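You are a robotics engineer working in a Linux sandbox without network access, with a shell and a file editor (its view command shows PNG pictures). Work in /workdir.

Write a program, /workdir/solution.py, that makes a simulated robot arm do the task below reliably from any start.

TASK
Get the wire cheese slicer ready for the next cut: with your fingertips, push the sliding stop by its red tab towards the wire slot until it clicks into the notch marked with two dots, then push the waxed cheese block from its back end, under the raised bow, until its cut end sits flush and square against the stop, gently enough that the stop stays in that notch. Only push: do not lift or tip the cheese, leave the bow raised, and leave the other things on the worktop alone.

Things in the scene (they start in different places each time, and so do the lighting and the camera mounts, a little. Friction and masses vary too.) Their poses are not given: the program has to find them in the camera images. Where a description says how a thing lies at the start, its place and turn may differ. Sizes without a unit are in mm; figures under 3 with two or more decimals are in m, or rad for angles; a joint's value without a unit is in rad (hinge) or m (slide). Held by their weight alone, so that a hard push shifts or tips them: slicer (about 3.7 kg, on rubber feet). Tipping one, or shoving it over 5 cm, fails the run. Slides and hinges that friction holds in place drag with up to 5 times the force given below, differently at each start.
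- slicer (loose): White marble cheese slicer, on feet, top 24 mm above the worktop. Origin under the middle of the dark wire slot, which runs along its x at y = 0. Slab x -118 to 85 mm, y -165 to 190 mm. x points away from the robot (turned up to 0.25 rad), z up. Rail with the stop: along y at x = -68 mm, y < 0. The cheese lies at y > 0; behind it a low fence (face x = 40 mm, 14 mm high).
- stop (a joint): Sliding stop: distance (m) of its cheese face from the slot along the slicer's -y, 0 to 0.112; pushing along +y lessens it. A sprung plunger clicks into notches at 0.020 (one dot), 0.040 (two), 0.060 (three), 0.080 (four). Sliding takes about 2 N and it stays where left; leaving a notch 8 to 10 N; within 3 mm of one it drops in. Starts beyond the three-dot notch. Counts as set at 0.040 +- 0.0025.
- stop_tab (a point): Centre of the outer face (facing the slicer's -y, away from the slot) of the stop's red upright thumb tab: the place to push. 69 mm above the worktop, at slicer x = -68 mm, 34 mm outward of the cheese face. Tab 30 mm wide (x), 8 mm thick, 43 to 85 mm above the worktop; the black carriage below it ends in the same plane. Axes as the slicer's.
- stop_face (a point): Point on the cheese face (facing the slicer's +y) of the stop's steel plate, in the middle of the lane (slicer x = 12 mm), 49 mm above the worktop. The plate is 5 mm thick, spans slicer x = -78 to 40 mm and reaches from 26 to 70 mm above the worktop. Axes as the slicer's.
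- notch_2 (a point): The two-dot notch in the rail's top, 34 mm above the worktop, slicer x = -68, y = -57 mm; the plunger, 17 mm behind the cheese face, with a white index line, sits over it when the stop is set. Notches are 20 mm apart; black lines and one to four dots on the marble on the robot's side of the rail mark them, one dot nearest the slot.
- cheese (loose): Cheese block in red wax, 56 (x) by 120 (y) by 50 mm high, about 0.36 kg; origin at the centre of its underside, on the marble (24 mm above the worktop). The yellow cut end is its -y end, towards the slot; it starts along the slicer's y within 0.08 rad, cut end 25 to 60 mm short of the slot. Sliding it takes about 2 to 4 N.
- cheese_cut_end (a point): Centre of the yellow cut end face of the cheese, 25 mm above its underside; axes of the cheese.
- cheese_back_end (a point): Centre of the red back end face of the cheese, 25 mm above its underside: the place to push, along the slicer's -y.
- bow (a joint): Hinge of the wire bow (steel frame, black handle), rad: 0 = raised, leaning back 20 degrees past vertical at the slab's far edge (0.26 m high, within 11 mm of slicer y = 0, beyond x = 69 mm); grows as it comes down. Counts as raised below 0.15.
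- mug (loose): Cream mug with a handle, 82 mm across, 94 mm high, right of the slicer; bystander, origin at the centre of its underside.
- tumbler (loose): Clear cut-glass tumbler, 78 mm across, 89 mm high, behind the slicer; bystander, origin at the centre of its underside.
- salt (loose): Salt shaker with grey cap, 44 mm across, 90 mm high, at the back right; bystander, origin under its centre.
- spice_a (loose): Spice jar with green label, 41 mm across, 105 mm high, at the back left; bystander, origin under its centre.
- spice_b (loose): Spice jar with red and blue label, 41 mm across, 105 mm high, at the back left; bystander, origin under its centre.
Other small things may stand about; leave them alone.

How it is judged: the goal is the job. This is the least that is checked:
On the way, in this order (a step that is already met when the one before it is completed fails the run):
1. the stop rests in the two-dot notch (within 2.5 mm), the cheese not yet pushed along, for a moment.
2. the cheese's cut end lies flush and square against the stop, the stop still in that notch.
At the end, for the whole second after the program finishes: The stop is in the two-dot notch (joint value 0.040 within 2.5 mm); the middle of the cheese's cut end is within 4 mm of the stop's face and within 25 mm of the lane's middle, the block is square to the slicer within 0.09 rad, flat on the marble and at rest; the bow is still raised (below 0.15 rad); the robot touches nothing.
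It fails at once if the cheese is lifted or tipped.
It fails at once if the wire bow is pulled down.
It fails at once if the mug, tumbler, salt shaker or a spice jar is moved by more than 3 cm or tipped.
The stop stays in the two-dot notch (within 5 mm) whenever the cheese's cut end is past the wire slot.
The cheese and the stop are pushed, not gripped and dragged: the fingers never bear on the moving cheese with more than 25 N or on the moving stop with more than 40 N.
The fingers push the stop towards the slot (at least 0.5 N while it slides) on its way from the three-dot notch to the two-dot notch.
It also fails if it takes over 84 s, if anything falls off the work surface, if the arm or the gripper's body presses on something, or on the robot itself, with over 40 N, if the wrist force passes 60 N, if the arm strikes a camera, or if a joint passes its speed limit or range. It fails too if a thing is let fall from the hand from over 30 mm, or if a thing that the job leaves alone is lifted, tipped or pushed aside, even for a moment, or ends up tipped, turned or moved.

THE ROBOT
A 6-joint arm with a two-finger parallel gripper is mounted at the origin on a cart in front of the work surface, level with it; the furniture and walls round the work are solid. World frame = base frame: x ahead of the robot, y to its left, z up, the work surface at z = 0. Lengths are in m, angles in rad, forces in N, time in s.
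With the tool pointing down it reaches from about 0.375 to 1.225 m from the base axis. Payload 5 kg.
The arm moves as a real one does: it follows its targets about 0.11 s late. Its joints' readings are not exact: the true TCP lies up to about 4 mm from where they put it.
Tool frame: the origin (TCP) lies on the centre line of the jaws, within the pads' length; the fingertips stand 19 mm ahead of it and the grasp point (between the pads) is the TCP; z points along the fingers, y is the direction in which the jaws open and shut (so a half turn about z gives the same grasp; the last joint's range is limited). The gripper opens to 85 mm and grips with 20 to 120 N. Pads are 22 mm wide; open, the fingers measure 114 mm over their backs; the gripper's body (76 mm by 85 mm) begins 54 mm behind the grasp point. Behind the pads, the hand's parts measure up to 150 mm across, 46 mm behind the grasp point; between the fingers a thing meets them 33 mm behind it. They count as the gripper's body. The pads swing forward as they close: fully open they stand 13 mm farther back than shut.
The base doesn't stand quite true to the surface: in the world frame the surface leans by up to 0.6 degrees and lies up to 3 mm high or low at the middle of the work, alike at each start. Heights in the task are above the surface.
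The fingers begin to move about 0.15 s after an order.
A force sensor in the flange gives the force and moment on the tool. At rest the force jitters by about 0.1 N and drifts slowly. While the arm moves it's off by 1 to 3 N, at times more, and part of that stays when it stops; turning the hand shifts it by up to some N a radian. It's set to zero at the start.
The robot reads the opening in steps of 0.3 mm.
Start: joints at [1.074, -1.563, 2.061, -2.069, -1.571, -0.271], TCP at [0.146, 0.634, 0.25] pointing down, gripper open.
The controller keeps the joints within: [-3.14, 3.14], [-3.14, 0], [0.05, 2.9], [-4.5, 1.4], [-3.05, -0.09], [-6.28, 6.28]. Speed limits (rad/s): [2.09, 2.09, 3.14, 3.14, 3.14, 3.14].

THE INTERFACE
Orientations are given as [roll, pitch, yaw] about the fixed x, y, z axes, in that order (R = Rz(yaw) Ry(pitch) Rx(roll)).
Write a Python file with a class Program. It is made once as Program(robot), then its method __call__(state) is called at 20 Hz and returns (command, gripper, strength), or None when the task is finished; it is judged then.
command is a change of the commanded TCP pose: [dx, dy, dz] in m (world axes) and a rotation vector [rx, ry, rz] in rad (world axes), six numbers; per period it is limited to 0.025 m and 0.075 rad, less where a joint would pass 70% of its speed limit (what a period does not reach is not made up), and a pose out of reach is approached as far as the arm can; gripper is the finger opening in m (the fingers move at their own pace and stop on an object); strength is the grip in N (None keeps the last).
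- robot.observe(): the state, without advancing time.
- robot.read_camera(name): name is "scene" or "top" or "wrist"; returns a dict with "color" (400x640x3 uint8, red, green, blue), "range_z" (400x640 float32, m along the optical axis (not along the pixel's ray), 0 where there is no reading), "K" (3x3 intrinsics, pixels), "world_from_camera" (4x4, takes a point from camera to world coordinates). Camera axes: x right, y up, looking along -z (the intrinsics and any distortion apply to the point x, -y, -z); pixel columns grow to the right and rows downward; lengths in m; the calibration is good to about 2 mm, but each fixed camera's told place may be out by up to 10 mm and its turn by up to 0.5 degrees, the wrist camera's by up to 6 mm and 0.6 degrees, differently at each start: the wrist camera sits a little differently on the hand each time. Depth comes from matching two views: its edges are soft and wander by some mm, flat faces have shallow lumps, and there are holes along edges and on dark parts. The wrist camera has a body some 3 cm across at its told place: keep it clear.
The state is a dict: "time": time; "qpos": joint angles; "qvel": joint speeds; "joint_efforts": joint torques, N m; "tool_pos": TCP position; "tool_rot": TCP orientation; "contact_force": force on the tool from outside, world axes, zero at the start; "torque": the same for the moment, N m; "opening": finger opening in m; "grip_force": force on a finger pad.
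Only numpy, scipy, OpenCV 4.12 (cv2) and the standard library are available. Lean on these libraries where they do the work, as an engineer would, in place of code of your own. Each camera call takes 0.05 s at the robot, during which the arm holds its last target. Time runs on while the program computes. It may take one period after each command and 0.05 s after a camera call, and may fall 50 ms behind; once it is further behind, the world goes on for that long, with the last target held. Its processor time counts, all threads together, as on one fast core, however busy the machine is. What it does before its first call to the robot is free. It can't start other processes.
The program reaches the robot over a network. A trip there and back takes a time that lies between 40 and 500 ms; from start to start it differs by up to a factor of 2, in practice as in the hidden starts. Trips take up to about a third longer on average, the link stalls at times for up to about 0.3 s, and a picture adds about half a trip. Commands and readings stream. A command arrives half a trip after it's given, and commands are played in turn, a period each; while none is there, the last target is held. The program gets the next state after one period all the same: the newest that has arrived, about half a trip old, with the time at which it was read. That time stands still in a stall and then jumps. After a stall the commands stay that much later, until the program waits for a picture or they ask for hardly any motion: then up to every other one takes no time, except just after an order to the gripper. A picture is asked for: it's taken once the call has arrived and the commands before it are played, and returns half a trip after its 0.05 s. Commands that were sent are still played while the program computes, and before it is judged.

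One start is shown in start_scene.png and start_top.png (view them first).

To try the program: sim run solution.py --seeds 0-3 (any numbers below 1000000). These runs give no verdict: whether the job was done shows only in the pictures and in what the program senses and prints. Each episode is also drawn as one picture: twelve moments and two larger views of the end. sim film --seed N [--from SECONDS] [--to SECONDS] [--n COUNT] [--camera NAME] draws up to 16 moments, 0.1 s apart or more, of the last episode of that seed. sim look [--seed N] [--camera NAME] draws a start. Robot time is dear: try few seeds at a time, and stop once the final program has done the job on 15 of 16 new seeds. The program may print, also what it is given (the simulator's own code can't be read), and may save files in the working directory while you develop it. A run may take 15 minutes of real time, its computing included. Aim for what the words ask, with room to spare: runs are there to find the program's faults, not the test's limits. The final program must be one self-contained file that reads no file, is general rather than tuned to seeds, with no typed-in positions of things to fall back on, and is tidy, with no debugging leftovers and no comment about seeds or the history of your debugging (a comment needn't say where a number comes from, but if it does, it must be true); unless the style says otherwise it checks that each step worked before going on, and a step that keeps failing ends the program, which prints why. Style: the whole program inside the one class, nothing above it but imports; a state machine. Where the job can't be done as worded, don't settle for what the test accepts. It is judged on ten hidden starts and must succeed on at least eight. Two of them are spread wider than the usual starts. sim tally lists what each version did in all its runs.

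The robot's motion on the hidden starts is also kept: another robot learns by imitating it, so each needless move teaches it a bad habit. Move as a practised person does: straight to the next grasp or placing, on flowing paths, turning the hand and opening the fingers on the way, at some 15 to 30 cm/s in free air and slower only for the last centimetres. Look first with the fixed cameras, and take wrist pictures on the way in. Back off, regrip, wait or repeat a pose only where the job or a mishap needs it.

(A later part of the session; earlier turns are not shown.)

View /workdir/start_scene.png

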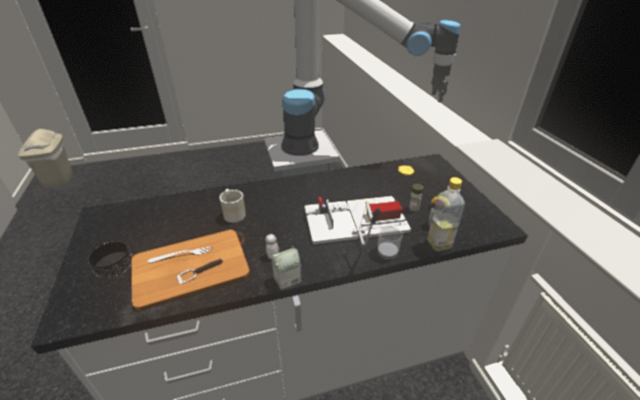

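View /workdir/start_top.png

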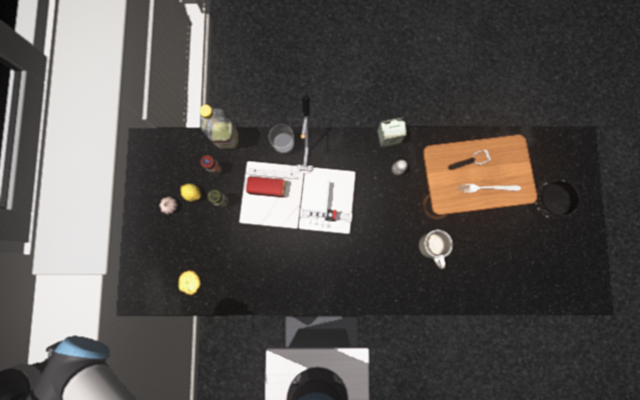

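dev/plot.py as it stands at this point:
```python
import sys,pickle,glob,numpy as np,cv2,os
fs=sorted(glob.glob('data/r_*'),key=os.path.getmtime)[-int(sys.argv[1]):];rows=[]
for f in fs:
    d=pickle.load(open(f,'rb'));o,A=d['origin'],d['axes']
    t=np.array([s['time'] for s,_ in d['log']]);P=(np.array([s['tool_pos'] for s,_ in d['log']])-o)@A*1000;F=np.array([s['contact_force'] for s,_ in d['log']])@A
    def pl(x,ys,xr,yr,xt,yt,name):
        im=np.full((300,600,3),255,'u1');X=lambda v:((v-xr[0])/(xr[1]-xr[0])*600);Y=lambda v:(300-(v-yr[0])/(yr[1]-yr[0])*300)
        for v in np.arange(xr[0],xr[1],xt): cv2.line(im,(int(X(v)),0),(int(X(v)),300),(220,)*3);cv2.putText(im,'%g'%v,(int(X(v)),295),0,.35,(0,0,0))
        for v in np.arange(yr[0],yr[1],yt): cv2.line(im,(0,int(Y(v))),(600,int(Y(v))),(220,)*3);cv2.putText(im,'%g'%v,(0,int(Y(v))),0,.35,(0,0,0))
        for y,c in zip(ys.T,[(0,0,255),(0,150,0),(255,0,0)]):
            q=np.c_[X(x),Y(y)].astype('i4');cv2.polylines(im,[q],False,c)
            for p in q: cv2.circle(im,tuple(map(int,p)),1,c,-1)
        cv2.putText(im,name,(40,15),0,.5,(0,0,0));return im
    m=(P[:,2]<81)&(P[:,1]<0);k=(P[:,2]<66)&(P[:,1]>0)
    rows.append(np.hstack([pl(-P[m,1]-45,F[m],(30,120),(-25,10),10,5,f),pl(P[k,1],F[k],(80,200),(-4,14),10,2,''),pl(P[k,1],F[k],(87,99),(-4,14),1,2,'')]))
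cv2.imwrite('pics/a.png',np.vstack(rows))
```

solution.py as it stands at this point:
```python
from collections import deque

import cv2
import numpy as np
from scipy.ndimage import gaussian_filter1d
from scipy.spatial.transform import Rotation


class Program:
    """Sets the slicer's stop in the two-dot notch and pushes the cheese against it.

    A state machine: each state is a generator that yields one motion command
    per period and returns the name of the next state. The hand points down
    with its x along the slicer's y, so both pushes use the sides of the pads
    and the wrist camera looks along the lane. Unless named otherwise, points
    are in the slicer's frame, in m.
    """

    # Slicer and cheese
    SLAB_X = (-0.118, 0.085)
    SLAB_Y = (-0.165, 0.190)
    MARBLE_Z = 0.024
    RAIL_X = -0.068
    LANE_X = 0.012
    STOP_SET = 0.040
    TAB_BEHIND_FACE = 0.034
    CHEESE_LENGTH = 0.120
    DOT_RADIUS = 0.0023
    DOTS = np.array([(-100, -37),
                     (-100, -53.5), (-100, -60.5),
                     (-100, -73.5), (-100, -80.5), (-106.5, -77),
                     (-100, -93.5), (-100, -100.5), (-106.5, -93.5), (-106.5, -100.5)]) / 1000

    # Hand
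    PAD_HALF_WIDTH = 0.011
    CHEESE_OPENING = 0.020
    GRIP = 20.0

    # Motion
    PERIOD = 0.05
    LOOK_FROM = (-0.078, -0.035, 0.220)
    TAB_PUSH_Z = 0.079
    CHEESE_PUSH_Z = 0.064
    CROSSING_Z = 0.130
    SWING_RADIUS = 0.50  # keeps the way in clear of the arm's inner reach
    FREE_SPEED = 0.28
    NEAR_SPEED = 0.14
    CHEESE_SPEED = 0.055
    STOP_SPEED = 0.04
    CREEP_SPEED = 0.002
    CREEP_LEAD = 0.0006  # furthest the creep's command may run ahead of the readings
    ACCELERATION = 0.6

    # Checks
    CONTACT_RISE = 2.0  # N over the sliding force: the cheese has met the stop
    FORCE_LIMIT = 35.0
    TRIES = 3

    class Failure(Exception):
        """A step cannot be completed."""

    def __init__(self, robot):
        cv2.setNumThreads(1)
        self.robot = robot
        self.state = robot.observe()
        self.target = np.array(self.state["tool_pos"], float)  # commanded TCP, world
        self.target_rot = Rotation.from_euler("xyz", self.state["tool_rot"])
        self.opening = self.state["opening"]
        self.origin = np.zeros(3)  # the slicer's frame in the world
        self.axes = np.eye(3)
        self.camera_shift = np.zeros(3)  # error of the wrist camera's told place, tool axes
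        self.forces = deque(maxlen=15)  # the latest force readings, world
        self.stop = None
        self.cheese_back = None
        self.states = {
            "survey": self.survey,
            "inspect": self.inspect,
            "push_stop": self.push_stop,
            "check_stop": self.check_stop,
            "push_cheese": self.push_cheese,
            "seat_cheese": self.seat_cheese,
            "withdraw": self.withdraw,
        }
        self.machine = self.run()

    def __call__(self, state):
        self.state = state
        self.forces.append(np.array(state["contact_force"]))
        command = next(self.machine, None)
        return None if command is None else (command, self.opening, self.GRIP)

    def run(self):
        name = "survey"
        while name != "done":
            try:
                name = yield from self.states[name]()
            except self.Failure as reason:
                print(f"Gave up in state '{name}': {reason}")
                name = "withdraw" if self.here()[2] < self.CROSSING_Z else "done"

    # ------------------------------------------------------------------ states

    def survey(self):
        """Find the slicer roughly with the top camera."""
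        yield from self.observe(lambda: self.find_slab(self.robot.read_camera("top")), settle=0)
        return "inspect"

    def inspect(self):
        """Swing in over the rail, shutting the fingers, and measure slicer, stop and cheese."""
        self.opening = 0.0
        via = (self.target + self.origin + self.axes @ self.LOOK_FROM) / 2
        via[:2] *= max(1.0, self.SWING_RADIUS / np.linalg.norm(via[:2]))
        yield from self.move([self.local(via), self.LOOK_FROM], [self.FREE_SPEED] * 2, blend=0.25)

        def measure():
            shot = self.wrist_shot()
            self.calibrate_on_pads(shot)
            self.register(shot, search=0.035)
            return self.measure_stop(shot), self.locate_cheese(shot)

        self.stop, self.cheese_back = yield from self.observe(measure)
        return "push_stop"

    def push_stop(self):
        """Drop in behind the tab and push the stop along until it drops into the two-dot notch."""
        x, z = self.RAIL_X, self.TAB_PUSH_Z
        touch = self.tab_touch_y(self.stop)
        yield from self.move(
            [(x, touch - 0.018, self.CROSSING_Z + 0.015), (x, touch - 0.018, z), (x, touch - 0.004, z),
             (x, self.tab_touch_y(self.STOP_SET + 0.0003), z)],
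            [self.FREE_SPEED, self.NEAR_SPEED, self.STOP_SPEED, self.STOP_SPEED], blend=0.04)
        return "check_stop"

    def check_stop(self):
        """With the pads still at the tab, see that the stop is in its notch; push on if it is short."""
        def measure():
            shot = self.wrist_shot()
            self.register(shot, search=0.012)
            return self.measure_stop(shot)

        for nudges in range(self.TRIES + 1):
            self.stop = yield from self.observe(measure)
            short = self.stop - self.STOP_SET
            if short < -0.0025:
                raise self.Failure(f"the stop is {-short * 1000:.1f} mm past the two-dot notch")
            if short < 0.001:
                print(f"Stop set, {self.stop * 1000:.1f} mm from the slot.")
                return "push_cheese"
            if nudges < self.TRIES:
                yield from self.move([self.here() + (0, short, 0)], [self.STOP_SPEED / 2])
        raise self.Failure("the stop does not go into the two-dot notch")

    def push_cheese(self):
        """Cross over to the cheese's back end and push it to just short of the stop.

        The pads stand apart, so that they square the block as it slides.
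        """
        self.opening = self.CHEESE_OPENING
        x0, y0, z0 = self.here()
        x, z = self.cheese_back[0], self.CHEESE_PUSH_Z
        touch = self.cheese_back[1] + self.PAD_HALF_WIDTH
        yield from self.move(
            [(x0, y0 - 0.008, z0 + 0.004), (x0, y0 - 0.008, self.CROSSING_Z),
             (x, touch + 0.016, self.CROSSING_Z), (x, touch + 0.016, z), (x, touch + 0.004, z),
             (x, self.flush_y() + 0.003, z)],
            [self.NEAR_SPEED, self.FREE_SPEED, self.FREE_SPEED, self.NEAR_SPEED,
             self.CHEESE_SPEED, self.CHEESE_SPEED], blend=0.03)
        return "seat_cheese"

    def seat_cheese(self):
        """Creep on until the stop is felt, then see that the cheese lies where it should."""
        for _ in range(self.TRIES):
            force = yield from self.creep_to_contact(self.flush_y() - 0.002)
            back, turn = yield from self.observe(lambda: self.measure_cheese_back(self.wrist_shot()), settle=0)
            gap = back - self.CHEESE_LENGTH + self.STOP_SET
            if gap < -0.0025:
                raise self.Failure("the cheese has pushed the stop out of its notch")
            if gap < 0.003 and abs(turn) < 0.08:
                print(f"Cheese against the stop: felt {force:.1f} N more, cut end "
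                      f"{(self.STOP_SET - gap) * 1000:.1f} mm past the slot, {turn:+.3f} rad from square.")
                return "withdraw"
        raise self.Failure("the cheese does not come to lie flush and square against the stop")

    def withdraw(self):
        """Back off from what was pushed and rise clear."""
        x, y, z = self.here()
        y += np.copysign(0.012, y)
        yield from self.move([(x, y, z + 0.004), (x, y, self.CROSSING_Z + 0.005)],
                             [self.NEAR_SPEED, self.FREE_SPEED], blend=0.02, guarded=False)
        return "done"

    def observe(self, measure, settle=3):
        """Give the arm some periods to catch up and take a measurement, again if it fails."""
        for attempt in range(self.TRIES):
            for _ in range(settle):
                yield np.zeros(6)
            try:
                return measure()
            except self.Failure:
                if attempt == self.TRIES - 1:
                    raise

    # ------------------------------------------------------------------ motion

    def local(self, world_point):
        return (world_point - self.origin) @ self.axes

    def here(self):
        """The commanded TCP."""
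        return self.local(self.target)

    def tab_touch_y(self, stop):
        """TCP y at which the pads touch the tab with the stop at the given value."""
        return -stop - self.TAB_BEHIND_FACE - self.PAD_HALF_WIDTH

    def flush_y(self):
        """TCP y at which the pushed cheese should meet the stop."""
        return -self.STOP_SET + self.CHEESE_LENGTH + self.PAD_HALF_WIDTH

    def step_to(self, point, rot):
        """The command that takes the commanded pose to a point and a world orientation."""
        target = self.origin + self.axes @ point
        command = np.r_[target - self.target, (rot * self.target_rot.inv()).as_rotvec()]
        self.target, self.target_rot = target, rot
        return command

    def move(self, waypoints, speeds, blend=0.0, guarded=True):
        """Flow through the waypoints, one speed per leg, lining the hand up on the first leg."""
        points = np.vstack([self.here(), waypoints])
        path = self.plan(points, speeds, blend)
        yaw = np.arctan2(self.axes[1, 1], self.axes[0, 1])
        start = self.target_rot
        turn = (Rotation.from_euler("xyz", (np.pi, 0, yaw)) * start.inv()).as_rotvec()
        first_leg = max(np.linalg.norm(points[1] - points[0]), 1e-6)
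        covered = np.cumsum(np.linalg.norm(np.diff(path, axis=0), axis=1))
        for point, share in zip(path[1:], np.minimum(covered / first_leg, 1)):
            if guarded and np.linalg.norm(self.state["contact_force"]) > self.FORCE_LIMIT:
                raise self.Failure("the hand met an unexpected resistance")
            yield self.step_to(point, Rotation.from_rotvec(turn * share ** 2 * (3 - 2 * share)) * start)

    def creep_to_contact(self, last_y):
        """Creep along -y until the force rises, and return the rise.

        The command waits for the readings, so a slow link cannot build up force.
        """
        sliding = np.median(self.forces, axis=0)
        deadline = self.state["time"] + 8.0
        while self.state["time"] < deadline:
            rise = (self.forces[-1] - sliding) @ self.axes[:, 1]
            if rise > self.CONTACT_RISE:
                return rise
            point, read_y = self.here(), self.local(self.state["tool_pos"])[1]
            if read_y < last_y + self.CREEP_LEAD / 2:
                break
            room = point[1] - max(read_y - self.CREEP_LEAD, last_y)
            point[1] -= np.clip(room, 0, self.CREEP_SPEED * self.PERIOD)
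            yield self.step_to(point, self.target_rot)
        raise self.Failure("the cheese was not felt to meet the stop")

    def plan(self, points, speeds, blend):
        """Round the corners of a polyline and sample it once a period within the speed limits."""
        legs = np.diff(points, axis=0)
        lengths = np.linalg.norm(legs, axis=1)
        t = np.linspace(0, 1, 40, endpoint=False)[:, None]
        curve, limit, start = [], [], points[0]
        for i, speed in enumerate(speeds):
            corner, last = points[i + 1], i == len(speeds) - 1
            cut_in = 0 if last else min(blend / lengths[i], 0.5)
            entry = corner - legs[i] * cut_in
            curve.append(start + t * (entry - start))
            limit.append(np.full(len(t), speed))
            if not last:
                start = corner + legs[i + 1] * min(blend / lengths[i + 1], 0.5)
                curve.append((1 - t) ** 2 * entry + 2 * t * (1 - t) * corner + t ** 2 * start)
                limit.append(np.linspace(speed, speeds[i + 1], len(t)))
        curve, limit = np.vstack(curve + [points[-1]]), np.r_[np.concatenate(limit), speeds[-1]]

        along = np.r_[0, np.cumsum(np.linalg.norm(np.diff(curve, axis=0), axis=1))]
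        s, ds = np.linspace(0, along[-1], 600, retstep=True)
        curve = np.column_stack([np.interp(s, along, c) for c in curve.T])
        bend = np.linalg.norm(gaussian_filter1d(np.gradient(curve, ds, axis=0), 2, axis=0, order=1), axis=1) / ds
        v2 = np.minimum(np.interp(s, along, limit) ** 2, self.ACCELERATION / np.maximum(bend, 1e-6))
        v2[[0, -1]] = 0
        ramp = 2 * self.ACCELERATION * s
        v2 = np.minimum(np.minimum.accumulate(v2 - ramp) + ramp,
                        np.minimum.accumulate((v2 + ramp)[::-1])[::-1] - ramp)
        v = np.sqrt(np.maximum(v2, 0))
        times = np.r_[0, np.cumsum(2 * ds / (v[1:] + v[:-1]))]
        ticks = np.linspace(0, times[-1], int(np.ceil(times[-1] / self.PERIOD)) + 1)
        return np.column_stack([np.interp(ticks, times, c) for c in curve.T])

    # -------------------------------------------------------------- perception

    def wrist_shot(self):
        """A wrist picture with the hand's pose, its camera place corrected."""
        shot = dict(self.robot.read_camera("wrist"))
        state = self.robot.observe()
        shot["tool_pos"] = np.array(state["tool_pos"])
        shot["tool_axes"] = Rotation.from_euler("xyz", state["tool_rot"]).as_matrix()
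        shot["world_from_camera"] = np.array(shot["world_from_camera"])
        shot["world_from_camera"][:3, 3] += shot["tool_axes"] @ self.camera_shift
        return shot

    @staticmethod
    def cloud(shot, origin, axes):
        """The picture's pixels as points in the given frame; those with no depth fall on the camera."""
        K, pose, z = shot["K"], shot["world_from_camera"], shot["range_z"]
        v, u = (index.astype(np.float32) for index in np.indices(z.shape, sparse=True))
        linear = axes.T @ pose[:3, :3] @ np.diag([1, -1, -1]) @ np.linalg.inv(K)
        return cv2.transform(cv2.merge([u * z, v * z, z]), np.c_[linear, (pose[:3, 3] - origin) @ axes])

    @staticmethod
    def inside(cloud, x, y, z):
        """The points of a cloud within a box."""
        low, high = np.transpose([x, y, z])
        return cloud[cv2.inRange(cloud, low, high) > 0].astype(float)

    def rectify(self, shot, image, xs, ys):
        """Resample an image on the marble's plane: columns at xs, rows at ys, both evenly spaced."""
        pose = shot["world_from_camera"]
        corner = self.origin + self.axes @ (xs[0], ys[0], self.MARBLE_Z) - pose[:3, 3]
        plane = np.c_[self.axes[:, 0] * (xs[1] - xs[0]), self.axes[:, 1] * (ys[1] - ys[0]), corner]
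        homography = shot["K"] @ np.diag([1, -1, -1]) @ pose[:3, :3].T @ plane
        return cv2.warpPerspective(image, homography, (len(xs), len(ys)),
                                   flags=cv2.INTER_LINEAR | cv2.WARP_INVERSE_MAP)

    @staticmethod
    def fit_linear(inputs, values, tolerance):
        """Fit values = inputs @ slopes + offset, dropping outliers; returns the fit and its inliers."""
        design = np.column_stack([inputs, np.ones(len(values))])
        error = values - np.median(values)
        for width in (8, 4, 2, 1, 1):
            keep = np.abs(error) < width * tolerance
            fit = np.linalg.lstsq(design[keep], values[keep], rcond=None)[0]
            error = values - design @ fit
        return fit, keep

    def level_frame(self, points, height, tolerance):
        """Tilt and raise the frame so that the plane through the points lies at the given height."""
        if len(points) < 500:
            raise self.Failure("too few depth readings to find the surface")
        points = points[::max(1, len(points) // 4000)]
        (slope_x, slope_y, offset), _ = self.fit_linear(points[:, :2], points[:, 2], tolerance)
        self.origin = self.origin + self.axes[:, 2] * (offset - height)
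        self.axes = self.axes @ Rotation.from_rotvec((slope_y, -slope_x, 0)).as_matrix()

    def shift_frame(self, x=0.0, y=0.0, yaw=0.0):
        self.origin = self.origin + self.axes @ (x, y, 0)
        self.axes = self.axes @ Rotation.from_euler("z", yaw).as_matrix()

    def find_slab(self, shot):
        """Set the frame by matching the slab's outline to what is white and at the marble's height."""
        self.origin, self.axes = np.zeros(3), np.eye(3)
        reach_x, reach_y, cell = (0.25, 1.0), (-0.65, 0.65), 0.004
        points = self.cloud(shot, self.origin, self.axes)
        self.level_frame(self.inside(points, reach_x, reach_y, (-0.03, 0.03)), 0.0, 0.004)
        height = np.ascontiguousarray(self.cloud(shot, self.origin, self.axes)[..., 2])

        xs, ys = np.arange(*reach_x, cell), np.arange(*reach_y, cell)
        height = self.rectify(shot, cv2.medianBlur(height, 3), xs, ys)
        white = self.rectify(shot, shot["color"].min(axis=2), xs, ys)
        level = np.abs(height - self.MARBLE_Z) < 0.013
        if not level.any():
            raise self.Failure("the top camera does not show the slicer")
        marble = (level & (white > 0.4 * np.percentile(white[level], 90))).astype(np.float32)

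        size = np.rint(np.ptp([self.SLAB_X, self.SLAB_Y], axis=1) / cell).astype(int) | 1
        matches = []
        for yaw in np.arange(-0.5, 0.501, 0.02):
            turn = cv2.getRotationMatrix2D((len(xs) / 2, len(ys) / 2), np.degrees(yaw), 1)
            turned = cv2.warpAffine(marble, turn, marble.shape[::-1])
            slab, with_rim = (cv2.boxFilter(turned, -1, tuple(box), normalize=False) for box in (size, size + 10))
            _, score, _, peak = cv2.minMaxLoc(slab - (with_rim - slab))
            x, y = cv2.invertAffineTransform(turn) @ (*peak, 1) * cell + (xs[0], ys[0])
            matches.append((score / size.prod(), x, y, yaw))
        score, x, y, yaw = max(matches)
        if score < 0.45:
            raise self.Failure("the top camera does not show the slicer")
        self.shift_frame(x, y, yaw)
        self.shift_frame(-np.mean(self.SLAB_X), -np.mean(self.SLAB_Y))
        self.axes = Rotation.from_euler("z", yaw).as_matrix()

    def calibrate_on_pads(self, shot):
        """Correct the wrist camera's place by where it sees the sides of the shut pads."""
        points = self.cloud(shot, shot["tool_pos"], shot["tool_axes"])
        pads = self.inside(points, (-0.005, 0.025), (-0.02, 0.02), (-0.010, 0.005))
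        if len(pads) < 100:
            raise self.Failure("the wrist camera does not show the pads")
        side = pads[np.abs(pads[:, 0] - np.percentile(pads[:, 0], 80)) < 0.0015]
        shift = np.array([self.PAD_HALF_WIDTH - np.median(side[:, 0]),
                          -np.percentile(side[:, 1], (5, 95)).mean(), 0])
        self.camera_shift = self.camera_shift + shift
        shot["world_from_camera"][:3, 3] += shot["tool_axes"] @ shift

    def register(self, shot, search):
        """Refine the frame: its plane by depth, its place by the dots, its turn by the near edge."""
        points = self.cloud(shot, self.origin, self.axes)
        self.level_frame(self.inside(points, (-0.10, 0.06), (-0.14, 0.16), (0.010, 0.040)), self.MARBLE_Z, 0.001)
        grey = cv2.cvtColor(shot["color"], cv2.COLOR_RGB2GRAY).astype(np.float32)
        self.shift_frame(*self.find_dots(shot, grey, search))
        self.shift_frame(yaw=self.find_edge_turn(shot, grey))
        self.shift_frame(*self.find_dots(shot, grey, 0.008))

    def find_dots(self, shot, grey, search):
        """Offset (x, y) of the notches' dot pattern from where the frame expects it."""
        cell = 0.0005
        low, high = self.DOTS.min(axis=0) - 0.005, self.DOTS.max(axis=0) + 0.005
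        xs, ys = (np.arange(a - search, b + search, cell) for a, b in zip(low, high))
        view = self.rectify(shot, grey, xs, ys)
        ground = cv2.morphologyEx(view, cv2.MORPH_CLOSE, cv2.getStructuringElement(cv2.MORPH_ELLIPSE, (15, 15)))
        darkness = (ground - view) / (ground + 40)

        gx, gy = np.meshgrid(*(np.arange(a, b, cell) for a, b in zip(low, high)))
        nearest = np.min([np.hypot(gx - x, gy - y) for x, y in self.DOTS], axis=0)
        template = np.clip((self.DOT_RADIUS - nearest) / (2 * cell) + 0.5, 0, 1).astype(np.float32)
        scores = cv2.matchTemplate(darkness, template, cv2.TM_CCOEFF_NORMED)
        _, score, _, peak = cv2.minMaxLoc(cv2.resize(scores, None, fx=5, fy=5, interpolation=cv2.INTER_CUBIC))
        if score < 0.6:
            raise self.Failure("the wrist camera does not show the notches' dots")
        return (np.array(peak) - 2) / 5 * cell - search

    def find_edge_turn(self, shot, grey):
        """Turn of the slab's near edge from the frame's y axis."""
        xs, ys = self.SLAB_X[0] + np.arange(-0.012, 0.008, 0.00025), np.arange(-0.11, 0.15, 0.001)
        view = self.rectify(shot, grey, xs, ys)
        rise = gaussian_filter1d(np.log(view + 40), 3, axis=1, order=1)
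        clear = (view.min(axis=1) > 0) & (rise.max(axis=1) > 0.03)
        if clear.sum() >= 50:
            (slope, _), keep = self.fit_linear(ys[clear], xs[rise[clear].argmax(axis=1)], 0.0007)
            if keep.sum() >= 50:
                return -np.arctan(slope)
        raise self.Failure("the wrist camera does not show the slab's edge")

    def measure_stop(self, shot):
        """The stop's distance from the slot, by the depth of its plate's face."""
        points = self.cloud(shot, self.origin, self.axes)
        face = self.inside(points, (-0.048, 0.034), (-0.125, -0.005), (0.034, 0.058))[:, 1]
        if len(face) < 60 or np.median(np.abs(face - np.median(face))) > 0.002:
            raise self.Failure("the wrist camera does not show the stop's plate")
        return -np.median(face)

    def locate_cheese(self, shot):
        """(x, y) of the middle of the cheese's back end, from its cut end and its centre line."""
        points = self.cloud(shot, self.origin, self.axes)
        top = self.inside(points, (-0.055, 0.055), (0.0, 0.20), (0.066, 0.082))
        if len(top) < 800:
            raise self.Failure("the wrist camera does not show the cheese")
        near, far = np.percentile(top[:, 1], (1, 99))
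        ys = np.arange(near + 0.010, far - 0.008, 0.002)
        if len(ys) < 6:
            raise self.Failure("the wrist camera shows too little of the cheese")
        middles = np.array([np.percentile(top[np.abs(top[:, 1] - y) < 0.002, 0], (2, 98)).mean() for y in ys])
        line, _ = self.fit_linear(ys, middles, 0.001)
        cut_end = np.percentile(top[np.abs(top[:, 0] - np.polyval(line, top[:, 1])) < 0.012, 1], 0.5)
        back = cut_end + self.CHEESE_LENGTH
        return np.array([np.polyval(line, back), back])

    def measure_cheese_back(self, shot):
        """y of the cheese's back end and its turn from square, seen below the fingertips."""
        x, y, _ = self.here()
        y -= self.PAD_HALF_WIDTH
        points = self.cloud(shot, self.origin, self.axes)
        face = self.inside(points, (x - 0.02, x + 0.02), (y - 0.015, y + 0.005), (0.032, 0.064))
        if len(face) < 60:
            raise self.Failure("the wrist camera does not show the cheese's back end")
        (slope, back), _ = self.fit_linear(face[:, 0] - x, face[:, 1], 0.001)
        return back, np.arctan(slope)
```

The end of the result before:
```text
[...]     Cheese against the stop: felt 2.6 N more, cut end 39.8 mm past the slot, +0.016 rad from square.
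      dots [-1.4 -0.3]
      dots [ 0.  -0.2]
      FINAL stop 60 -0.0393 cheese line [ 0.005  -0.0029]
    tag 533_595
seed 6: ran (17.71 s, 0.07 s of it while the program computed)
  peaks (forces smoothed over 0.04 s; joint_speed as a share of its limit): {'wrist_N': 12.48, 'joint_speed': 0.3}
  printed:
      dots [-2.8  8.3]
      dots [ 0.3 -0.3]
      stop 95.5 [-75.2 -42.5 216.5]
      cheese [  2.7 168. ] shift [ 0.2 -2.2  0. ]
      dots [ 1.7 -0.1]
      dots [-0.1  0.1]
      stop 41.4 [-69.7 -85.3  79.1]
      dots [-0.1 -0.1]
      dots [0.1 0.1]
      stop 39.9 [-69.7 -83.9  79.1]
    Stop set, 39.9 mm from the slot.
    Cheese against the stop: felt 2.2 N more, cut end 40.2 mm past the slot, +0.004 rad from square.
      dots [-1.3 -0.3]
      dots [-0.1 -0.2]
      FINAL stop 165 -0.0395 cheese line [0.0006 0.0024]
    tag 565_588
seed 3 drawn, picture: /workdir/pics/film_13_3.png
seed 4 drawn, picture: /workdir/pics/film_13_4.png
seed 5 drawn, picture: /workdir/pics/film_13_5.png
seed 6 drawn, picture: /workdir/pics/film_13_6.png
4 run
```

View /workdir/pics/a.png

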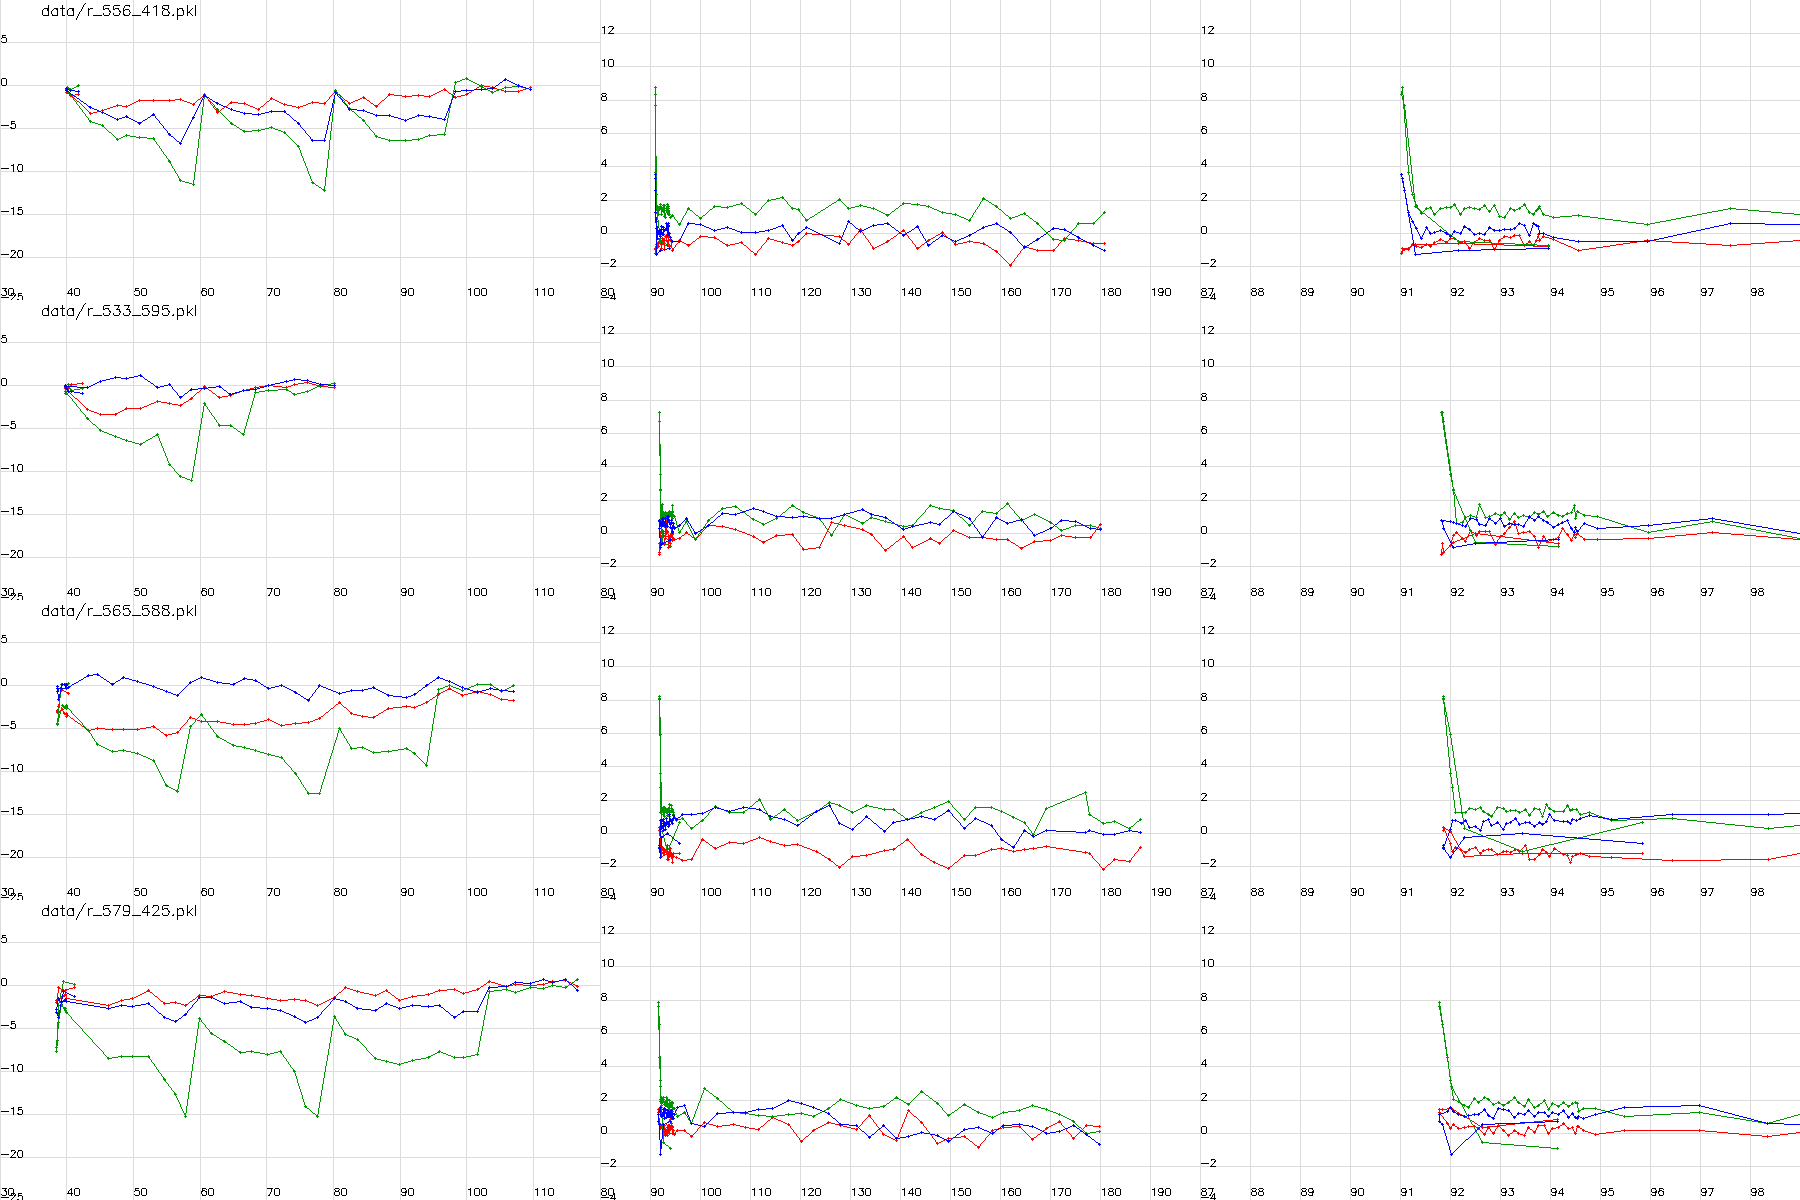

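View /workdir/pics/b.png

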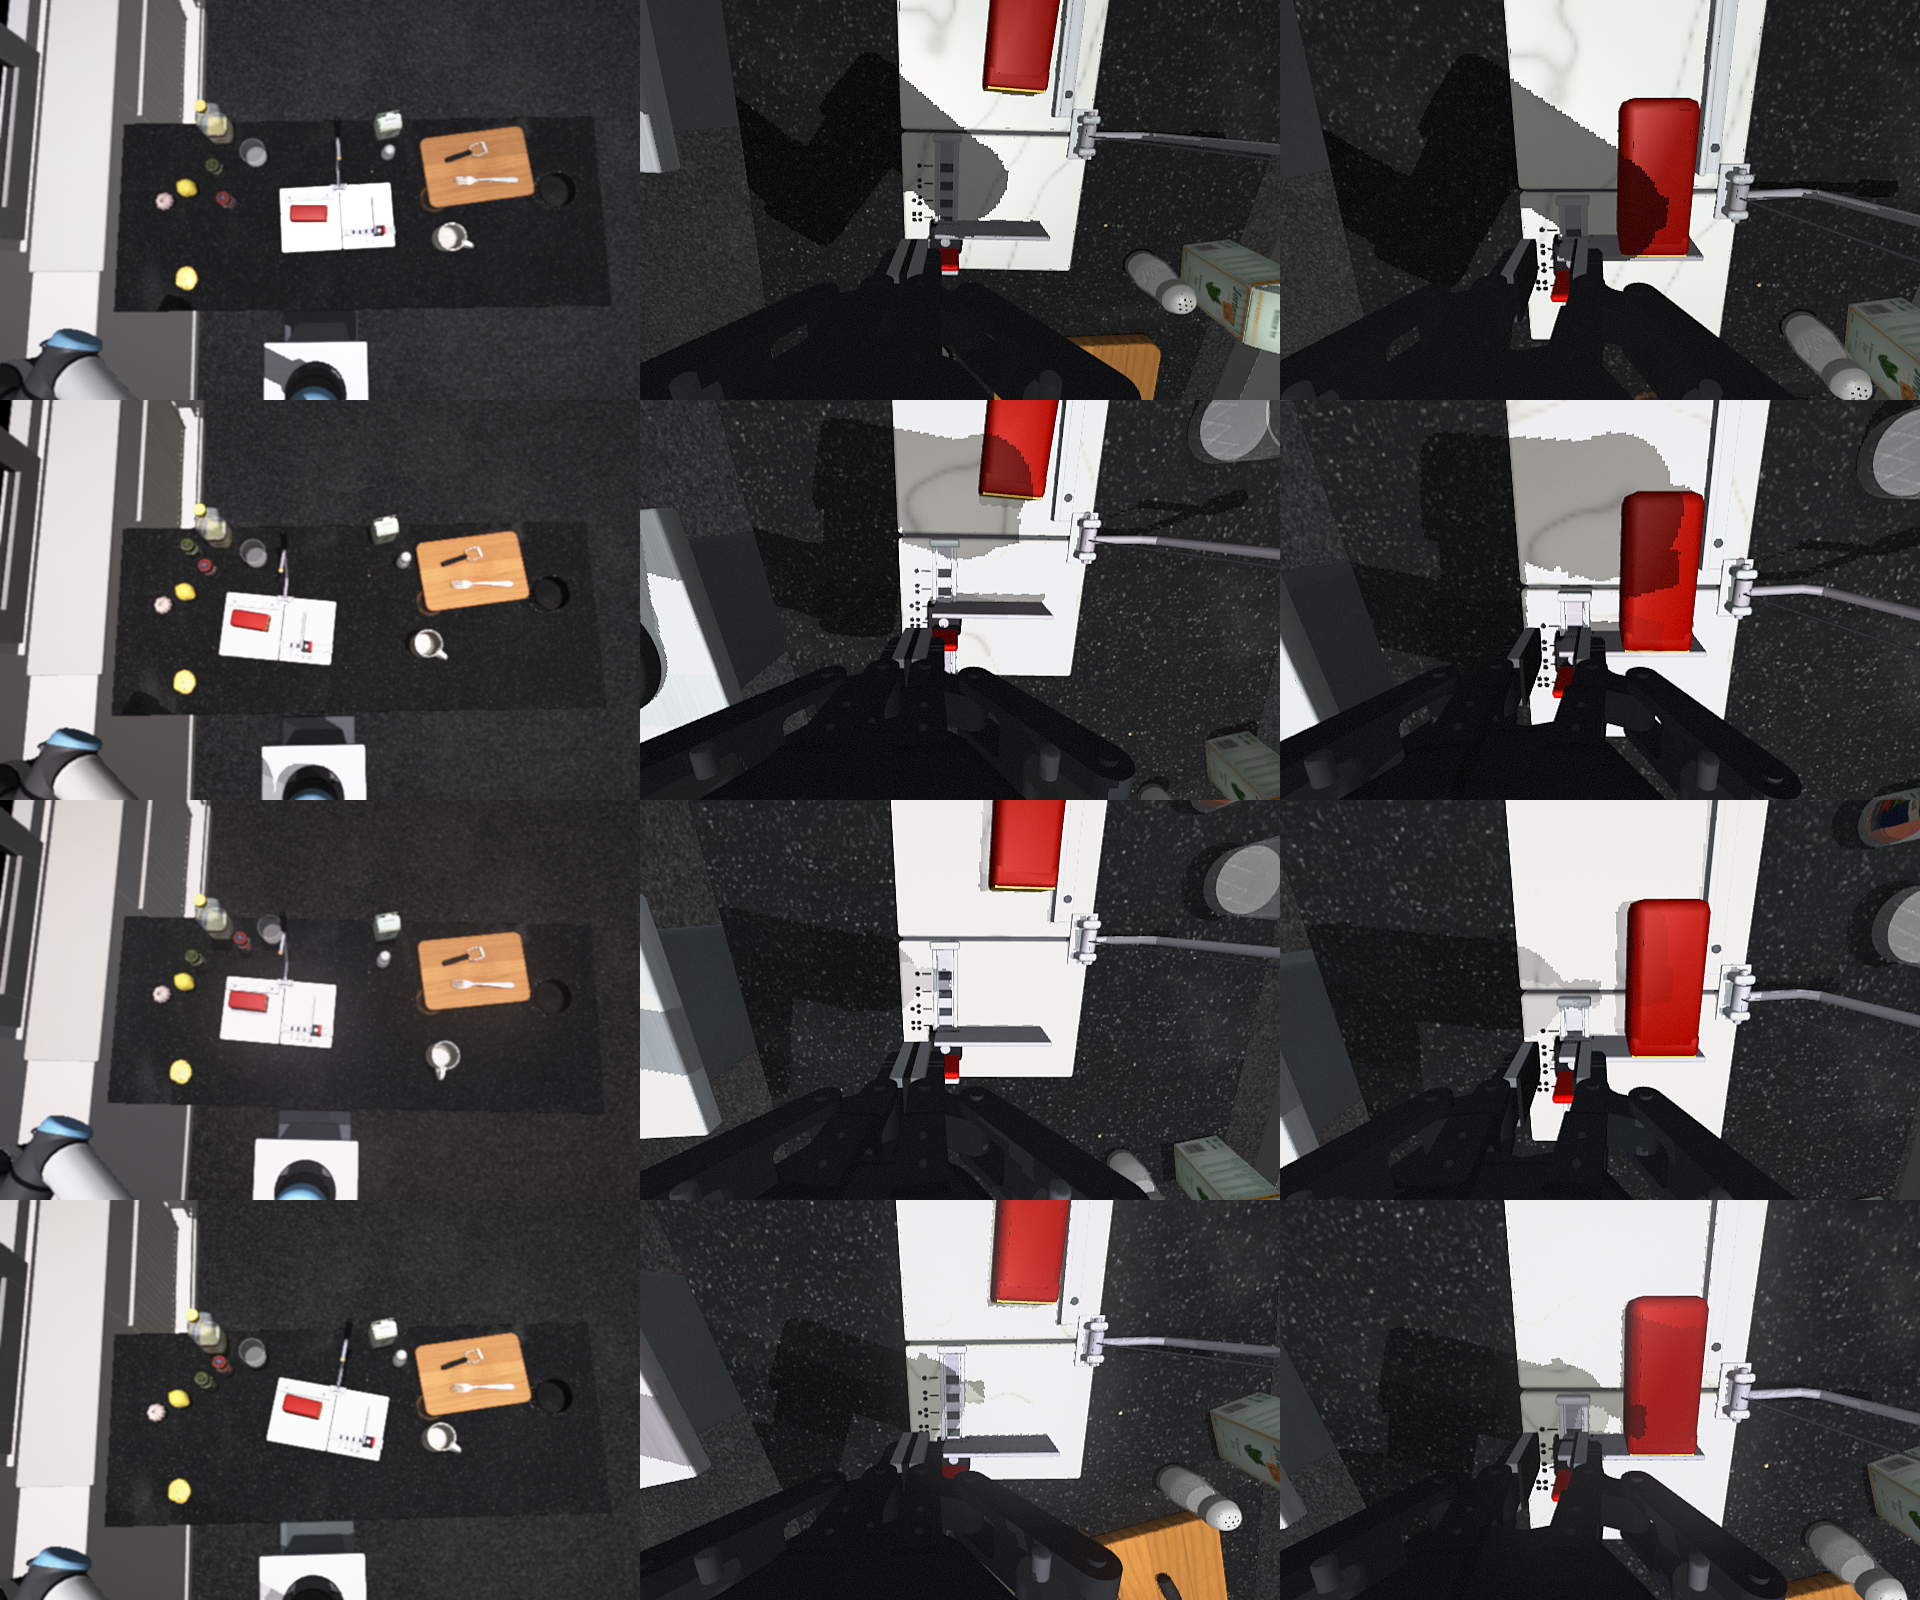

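```bash
cd /workdir; python3 - <<'E'
s=open('solution.py').read()
def r(a,b):
    global s
    assert s.count(a)==1,a
    s=s.replace(a,b)
r("self.tab_touch_y(self.STOP_SET + 0.0003), z)]","self.tab_touch_y(self.STOP_SET) + self.GIVE, z)]")
r("    CHEESE_OPENING = 0.020\n","    GIVE = 0.0006  # how far arm and fingers yield while pushing the stop\n    CHEESE_OPENING = 0.020\n")
r("CREEP_LEAD = 0.0006 ","CREEP_LEAD = 0.00045 ")
r("CREEP_SPEED = 0.002","CREEP_SPEED = 0.0016")
r("    LANE_X = 0.012\n","    CHEESE_X = 0.005  # where the cheese should end: near the lane's middle, clear of the fence\n")
r("""        The pads stand apart, so that they square the block as it slides.
""","""        The pads stand apart, so that they square the block as it slides, and
        the push slants a little to bring it towards the lane's middle.
""")
r("""        touch = self.cheese_back[1] + self.PAD_HALF_WIDTH
""","""        touch, end = self.cheese_back[1] + self.PAD_HALF_WIDTH, self.flush_y() + 0.003
        drift = np.clip(self.CHEESE_X - x, 0, 0.08 * (touch - end))
""")
r("(x, self.flush_y() + 0.003, z)]","(x + drift, end, z)]")
r("np.arange(-0.012, 0.008, 0.00025)","np.arange(-0.014, 0.012, 0.00025)")
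r("seen below the fingertips","seen between the fingers")
r("if read_y < last_y + self.CREEP_LEAD / 2:","if read_y < last_y + self.CREEP_LEAD:")
open('solution.py','w').write(s)
E
cat solution.py dev/wrap.txt dev/wrap2.txt > dev/t.py; sim run dev/t.py --seeds 7-9 | grep -v dots; python3 dev/plot.py 3
python3 - <<'E'
import pickle,glob,os,numpy as np
f=sorted(glob.glob('data/r_*'),key=os.path.getmtime)[-1];d=pickle.load(open(f,'rb'))
L=d['log']
for i in range(0,len(L)-4,5):
    a,b=L[i][0],L[i+2][0];print(round(a['time'],2),((a['tool_pos']-d['origin'])@d['axes']*1000).round(0),round(np.linalg.norm(b['tool_pos']-a['tool_pos'])/max(b['time']-a['time'],.01),3),round(a['opening'],3))
E
```

View /workdir/pics/a.png

```text
seed 7: ran (17.47 s, 0.12 s of it while the program computed)
  peaks (forces smoothed over 0.04 s; joint_speed as a share of its limit): {'wrist_N': 9.45, 'joint_speed': 0.28}
  printed:
      stop 100.6 [-71.6 -39.2 218. ]
      cheese [ -7.9 176.8] shift [0.6 1.6 0. ]
      stop 40.4 [-68.7 -85.3  78.6]
    Stop set, 40.4 mm from the slot.
    Cheese against the stop: felt 2.2 N more, cut end 40.5 mm past the slot, -0.011 rad from square.
      FINAL stop 158 -0.0391 cheese line [-0.0066  0.0001]
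    tag 596_588
seed 8: ran (15.97 s, 0.17 s of it while the program computed)
  peaks (forces smoothed over 0.04 s; joint_speed as a share of its limit): {'wrist_N': 13.33, 'joint_speed': 0.31}
  printed:
      stop 70.9 [-77.2 -42.2 222.5]
      cheese [  1.  159.8] shift [1.3 1.7 0. ]
      stop 40.2 [-68.5 -84.   79.1]
    Stop set, 40.2 mm from the slot.
    Cheese against the stop: felt 2.2 N more, cut end 39.7 mm past the slot, -0.014 rad from square.
      FINAL stop 183 -0.0399 cheese line [0.0068 0.0034]
    tag 533_593
seed 9: ran (17.6 s, 0.11 s of it while the program computed)
  peaks (forces smoothed over 0.04 s; joint_speed as a share of its limit): {'wrist_N': 16.16, 'joint_speed': 0.32}
  printed:
      stop 67.3 [-64.9 -37.5 217.8]
      cheese [ -5.  177.7] shift [ 0.5 -3.1  0. ]
      stop 39.4 [-68.5 -83.7  78.7]
    Stop set, 39.4 mm from the slot.
    Cheese against the stop: felt 2.5 N more, cut end 39.5 mm past the slot, -0.014 rad from square.
      FINAL stop 188 -0.0393 cheese line [-0.0004  0.0008]
    tag 508_369
seed 7 drawn, picture: /workdir/pics/film_16_7.png
seed 8 drawn, picture: /workdir/pics/film_16_8.png
seed 9 drawn, picture: /workdir/pics/film_16_9.png
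3 run
0.0 [-519.  479.  254.] 0.0 0.085
0.46 [-517.  477.  254.] 0.064 0.083
0.7 [-500.  460.  253.] 0.199 0.049
0.95 [-459.  418.  249.] 0.275 0.01
1.2 [-411.  368.  246.] 0.277 0.0
1.44 [-368.  323.  242.] 0.088 0.0
1.7 [-340.  292.  240.] 0.271 0.0
1.95 [-294.  241.  237.] 0.277 0.0
2.2 [-249.  188.  233.] 0.277 0.0
2.45 [-206.  135.  229.] 0.277 0.0
2.69 [-165.   82.  226.] 0.277 0.0
2.95 [-121.   25.  222.] 0.263 0.0
3.2 [-87. -20. 219.] 0.135 0.0
3.76 [-72. -39. 218.] 0.02 0.0
4.01 [-72. -51. 211.] 0.153 0.0
4.26 [-70. -93. 186.] 0.267 0.0
4.51 [ -69. -145.  152.] 0.19 0.0
4.76 [ -68. -163.  114.] 0.129 0.0
5.01 [ -68. -161.   86.] 0.065 0.0
5.26 [ -68. -153.   79.] 0.039 0.0
5.51 [ -68. -143.   79.] 0.039 -0.0
5.75 [ -68. -133.   79.] 0.04 -0.0
6.02 [ -68. -123.   79.] 0.036 -0.0
6.26 [ -68. -113.   79.] 0.04 -0.0
6.51 [ -68. -103.   79.] 0.036 -0.0
6.77 [-68. -93.  79.] 0.04 -0.0
7.2 [-68. -84.  79.] 0.001 0.0
7.45 [-68. -88.  81.] 0.066 0.008
7.7 [-68. -92. 105.] 0.119 0.02
7.95 [-65. -76. 127.] 0.168 0.02
8.21 [-54. -23. 130.] 0.269 0.02
8.46 [-40.  42. 130.] 0.277 0.02
8.7 [-27. 108. 130.] 0.275 0.02
8.95 [-14. 170. 130.] 0.166 0.02
9.2 [ -8. 200. 118.] 0.13 0.02
9.45 [ -8. 204.  85.] 0.11 0.02
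9.71 [ -8. 198.  65.] 0.051 0.02
9.95 [ -7. 185.  64.] 0.055 0.02
10.2 [ -6. 172.  64.] 0.055 0.02
10.45 [ -5. 158.  64.] 0.055 0.02
10.7 [ -4. 145.  64.] 0.055 0.02
10.96 [ -3. 131.  64.] 0.055 0.02
11.21 [ -2. 117.  64.] 0.055 0.02
11.37 [ -1. 108.  64.] 0.0 0.02
11.7 [-0. 98. 64.] 0.014 0.02
11.93 [-0. 95. 64.] 0.001 0.02
12.21 [-0. 95. 64.] 0.002 0.02
12.46 [-0. 95. 64.] 0.002 0.02
12.71 [-0. 94. 64.] 0.002 0.02
12.95 [-0. 94. 64.] 0.002 0.02
13.2 [-0. 93. 64.] 0.002 0.02
13.45 [-0. 93. 64.] 0.002 0.02
13.7 [-0. 93. 64.] 0.001 0.02
14.15 [-0. 92. 64.] 0.005 0.02
14.4 [-0. 98. 66.] 0.067 0.02
14.65 [ -0. 104.  92.] 0.174 0.02
14.89 [  0. 104. 127.] 0.055 0.02
15.16 [ -2. 101. 136.] 0.078 0.02
15.4 [-17.  78. 141.] 0.177 0.02
15.66 [-47.  35. 152.] 0.185 0.02
```

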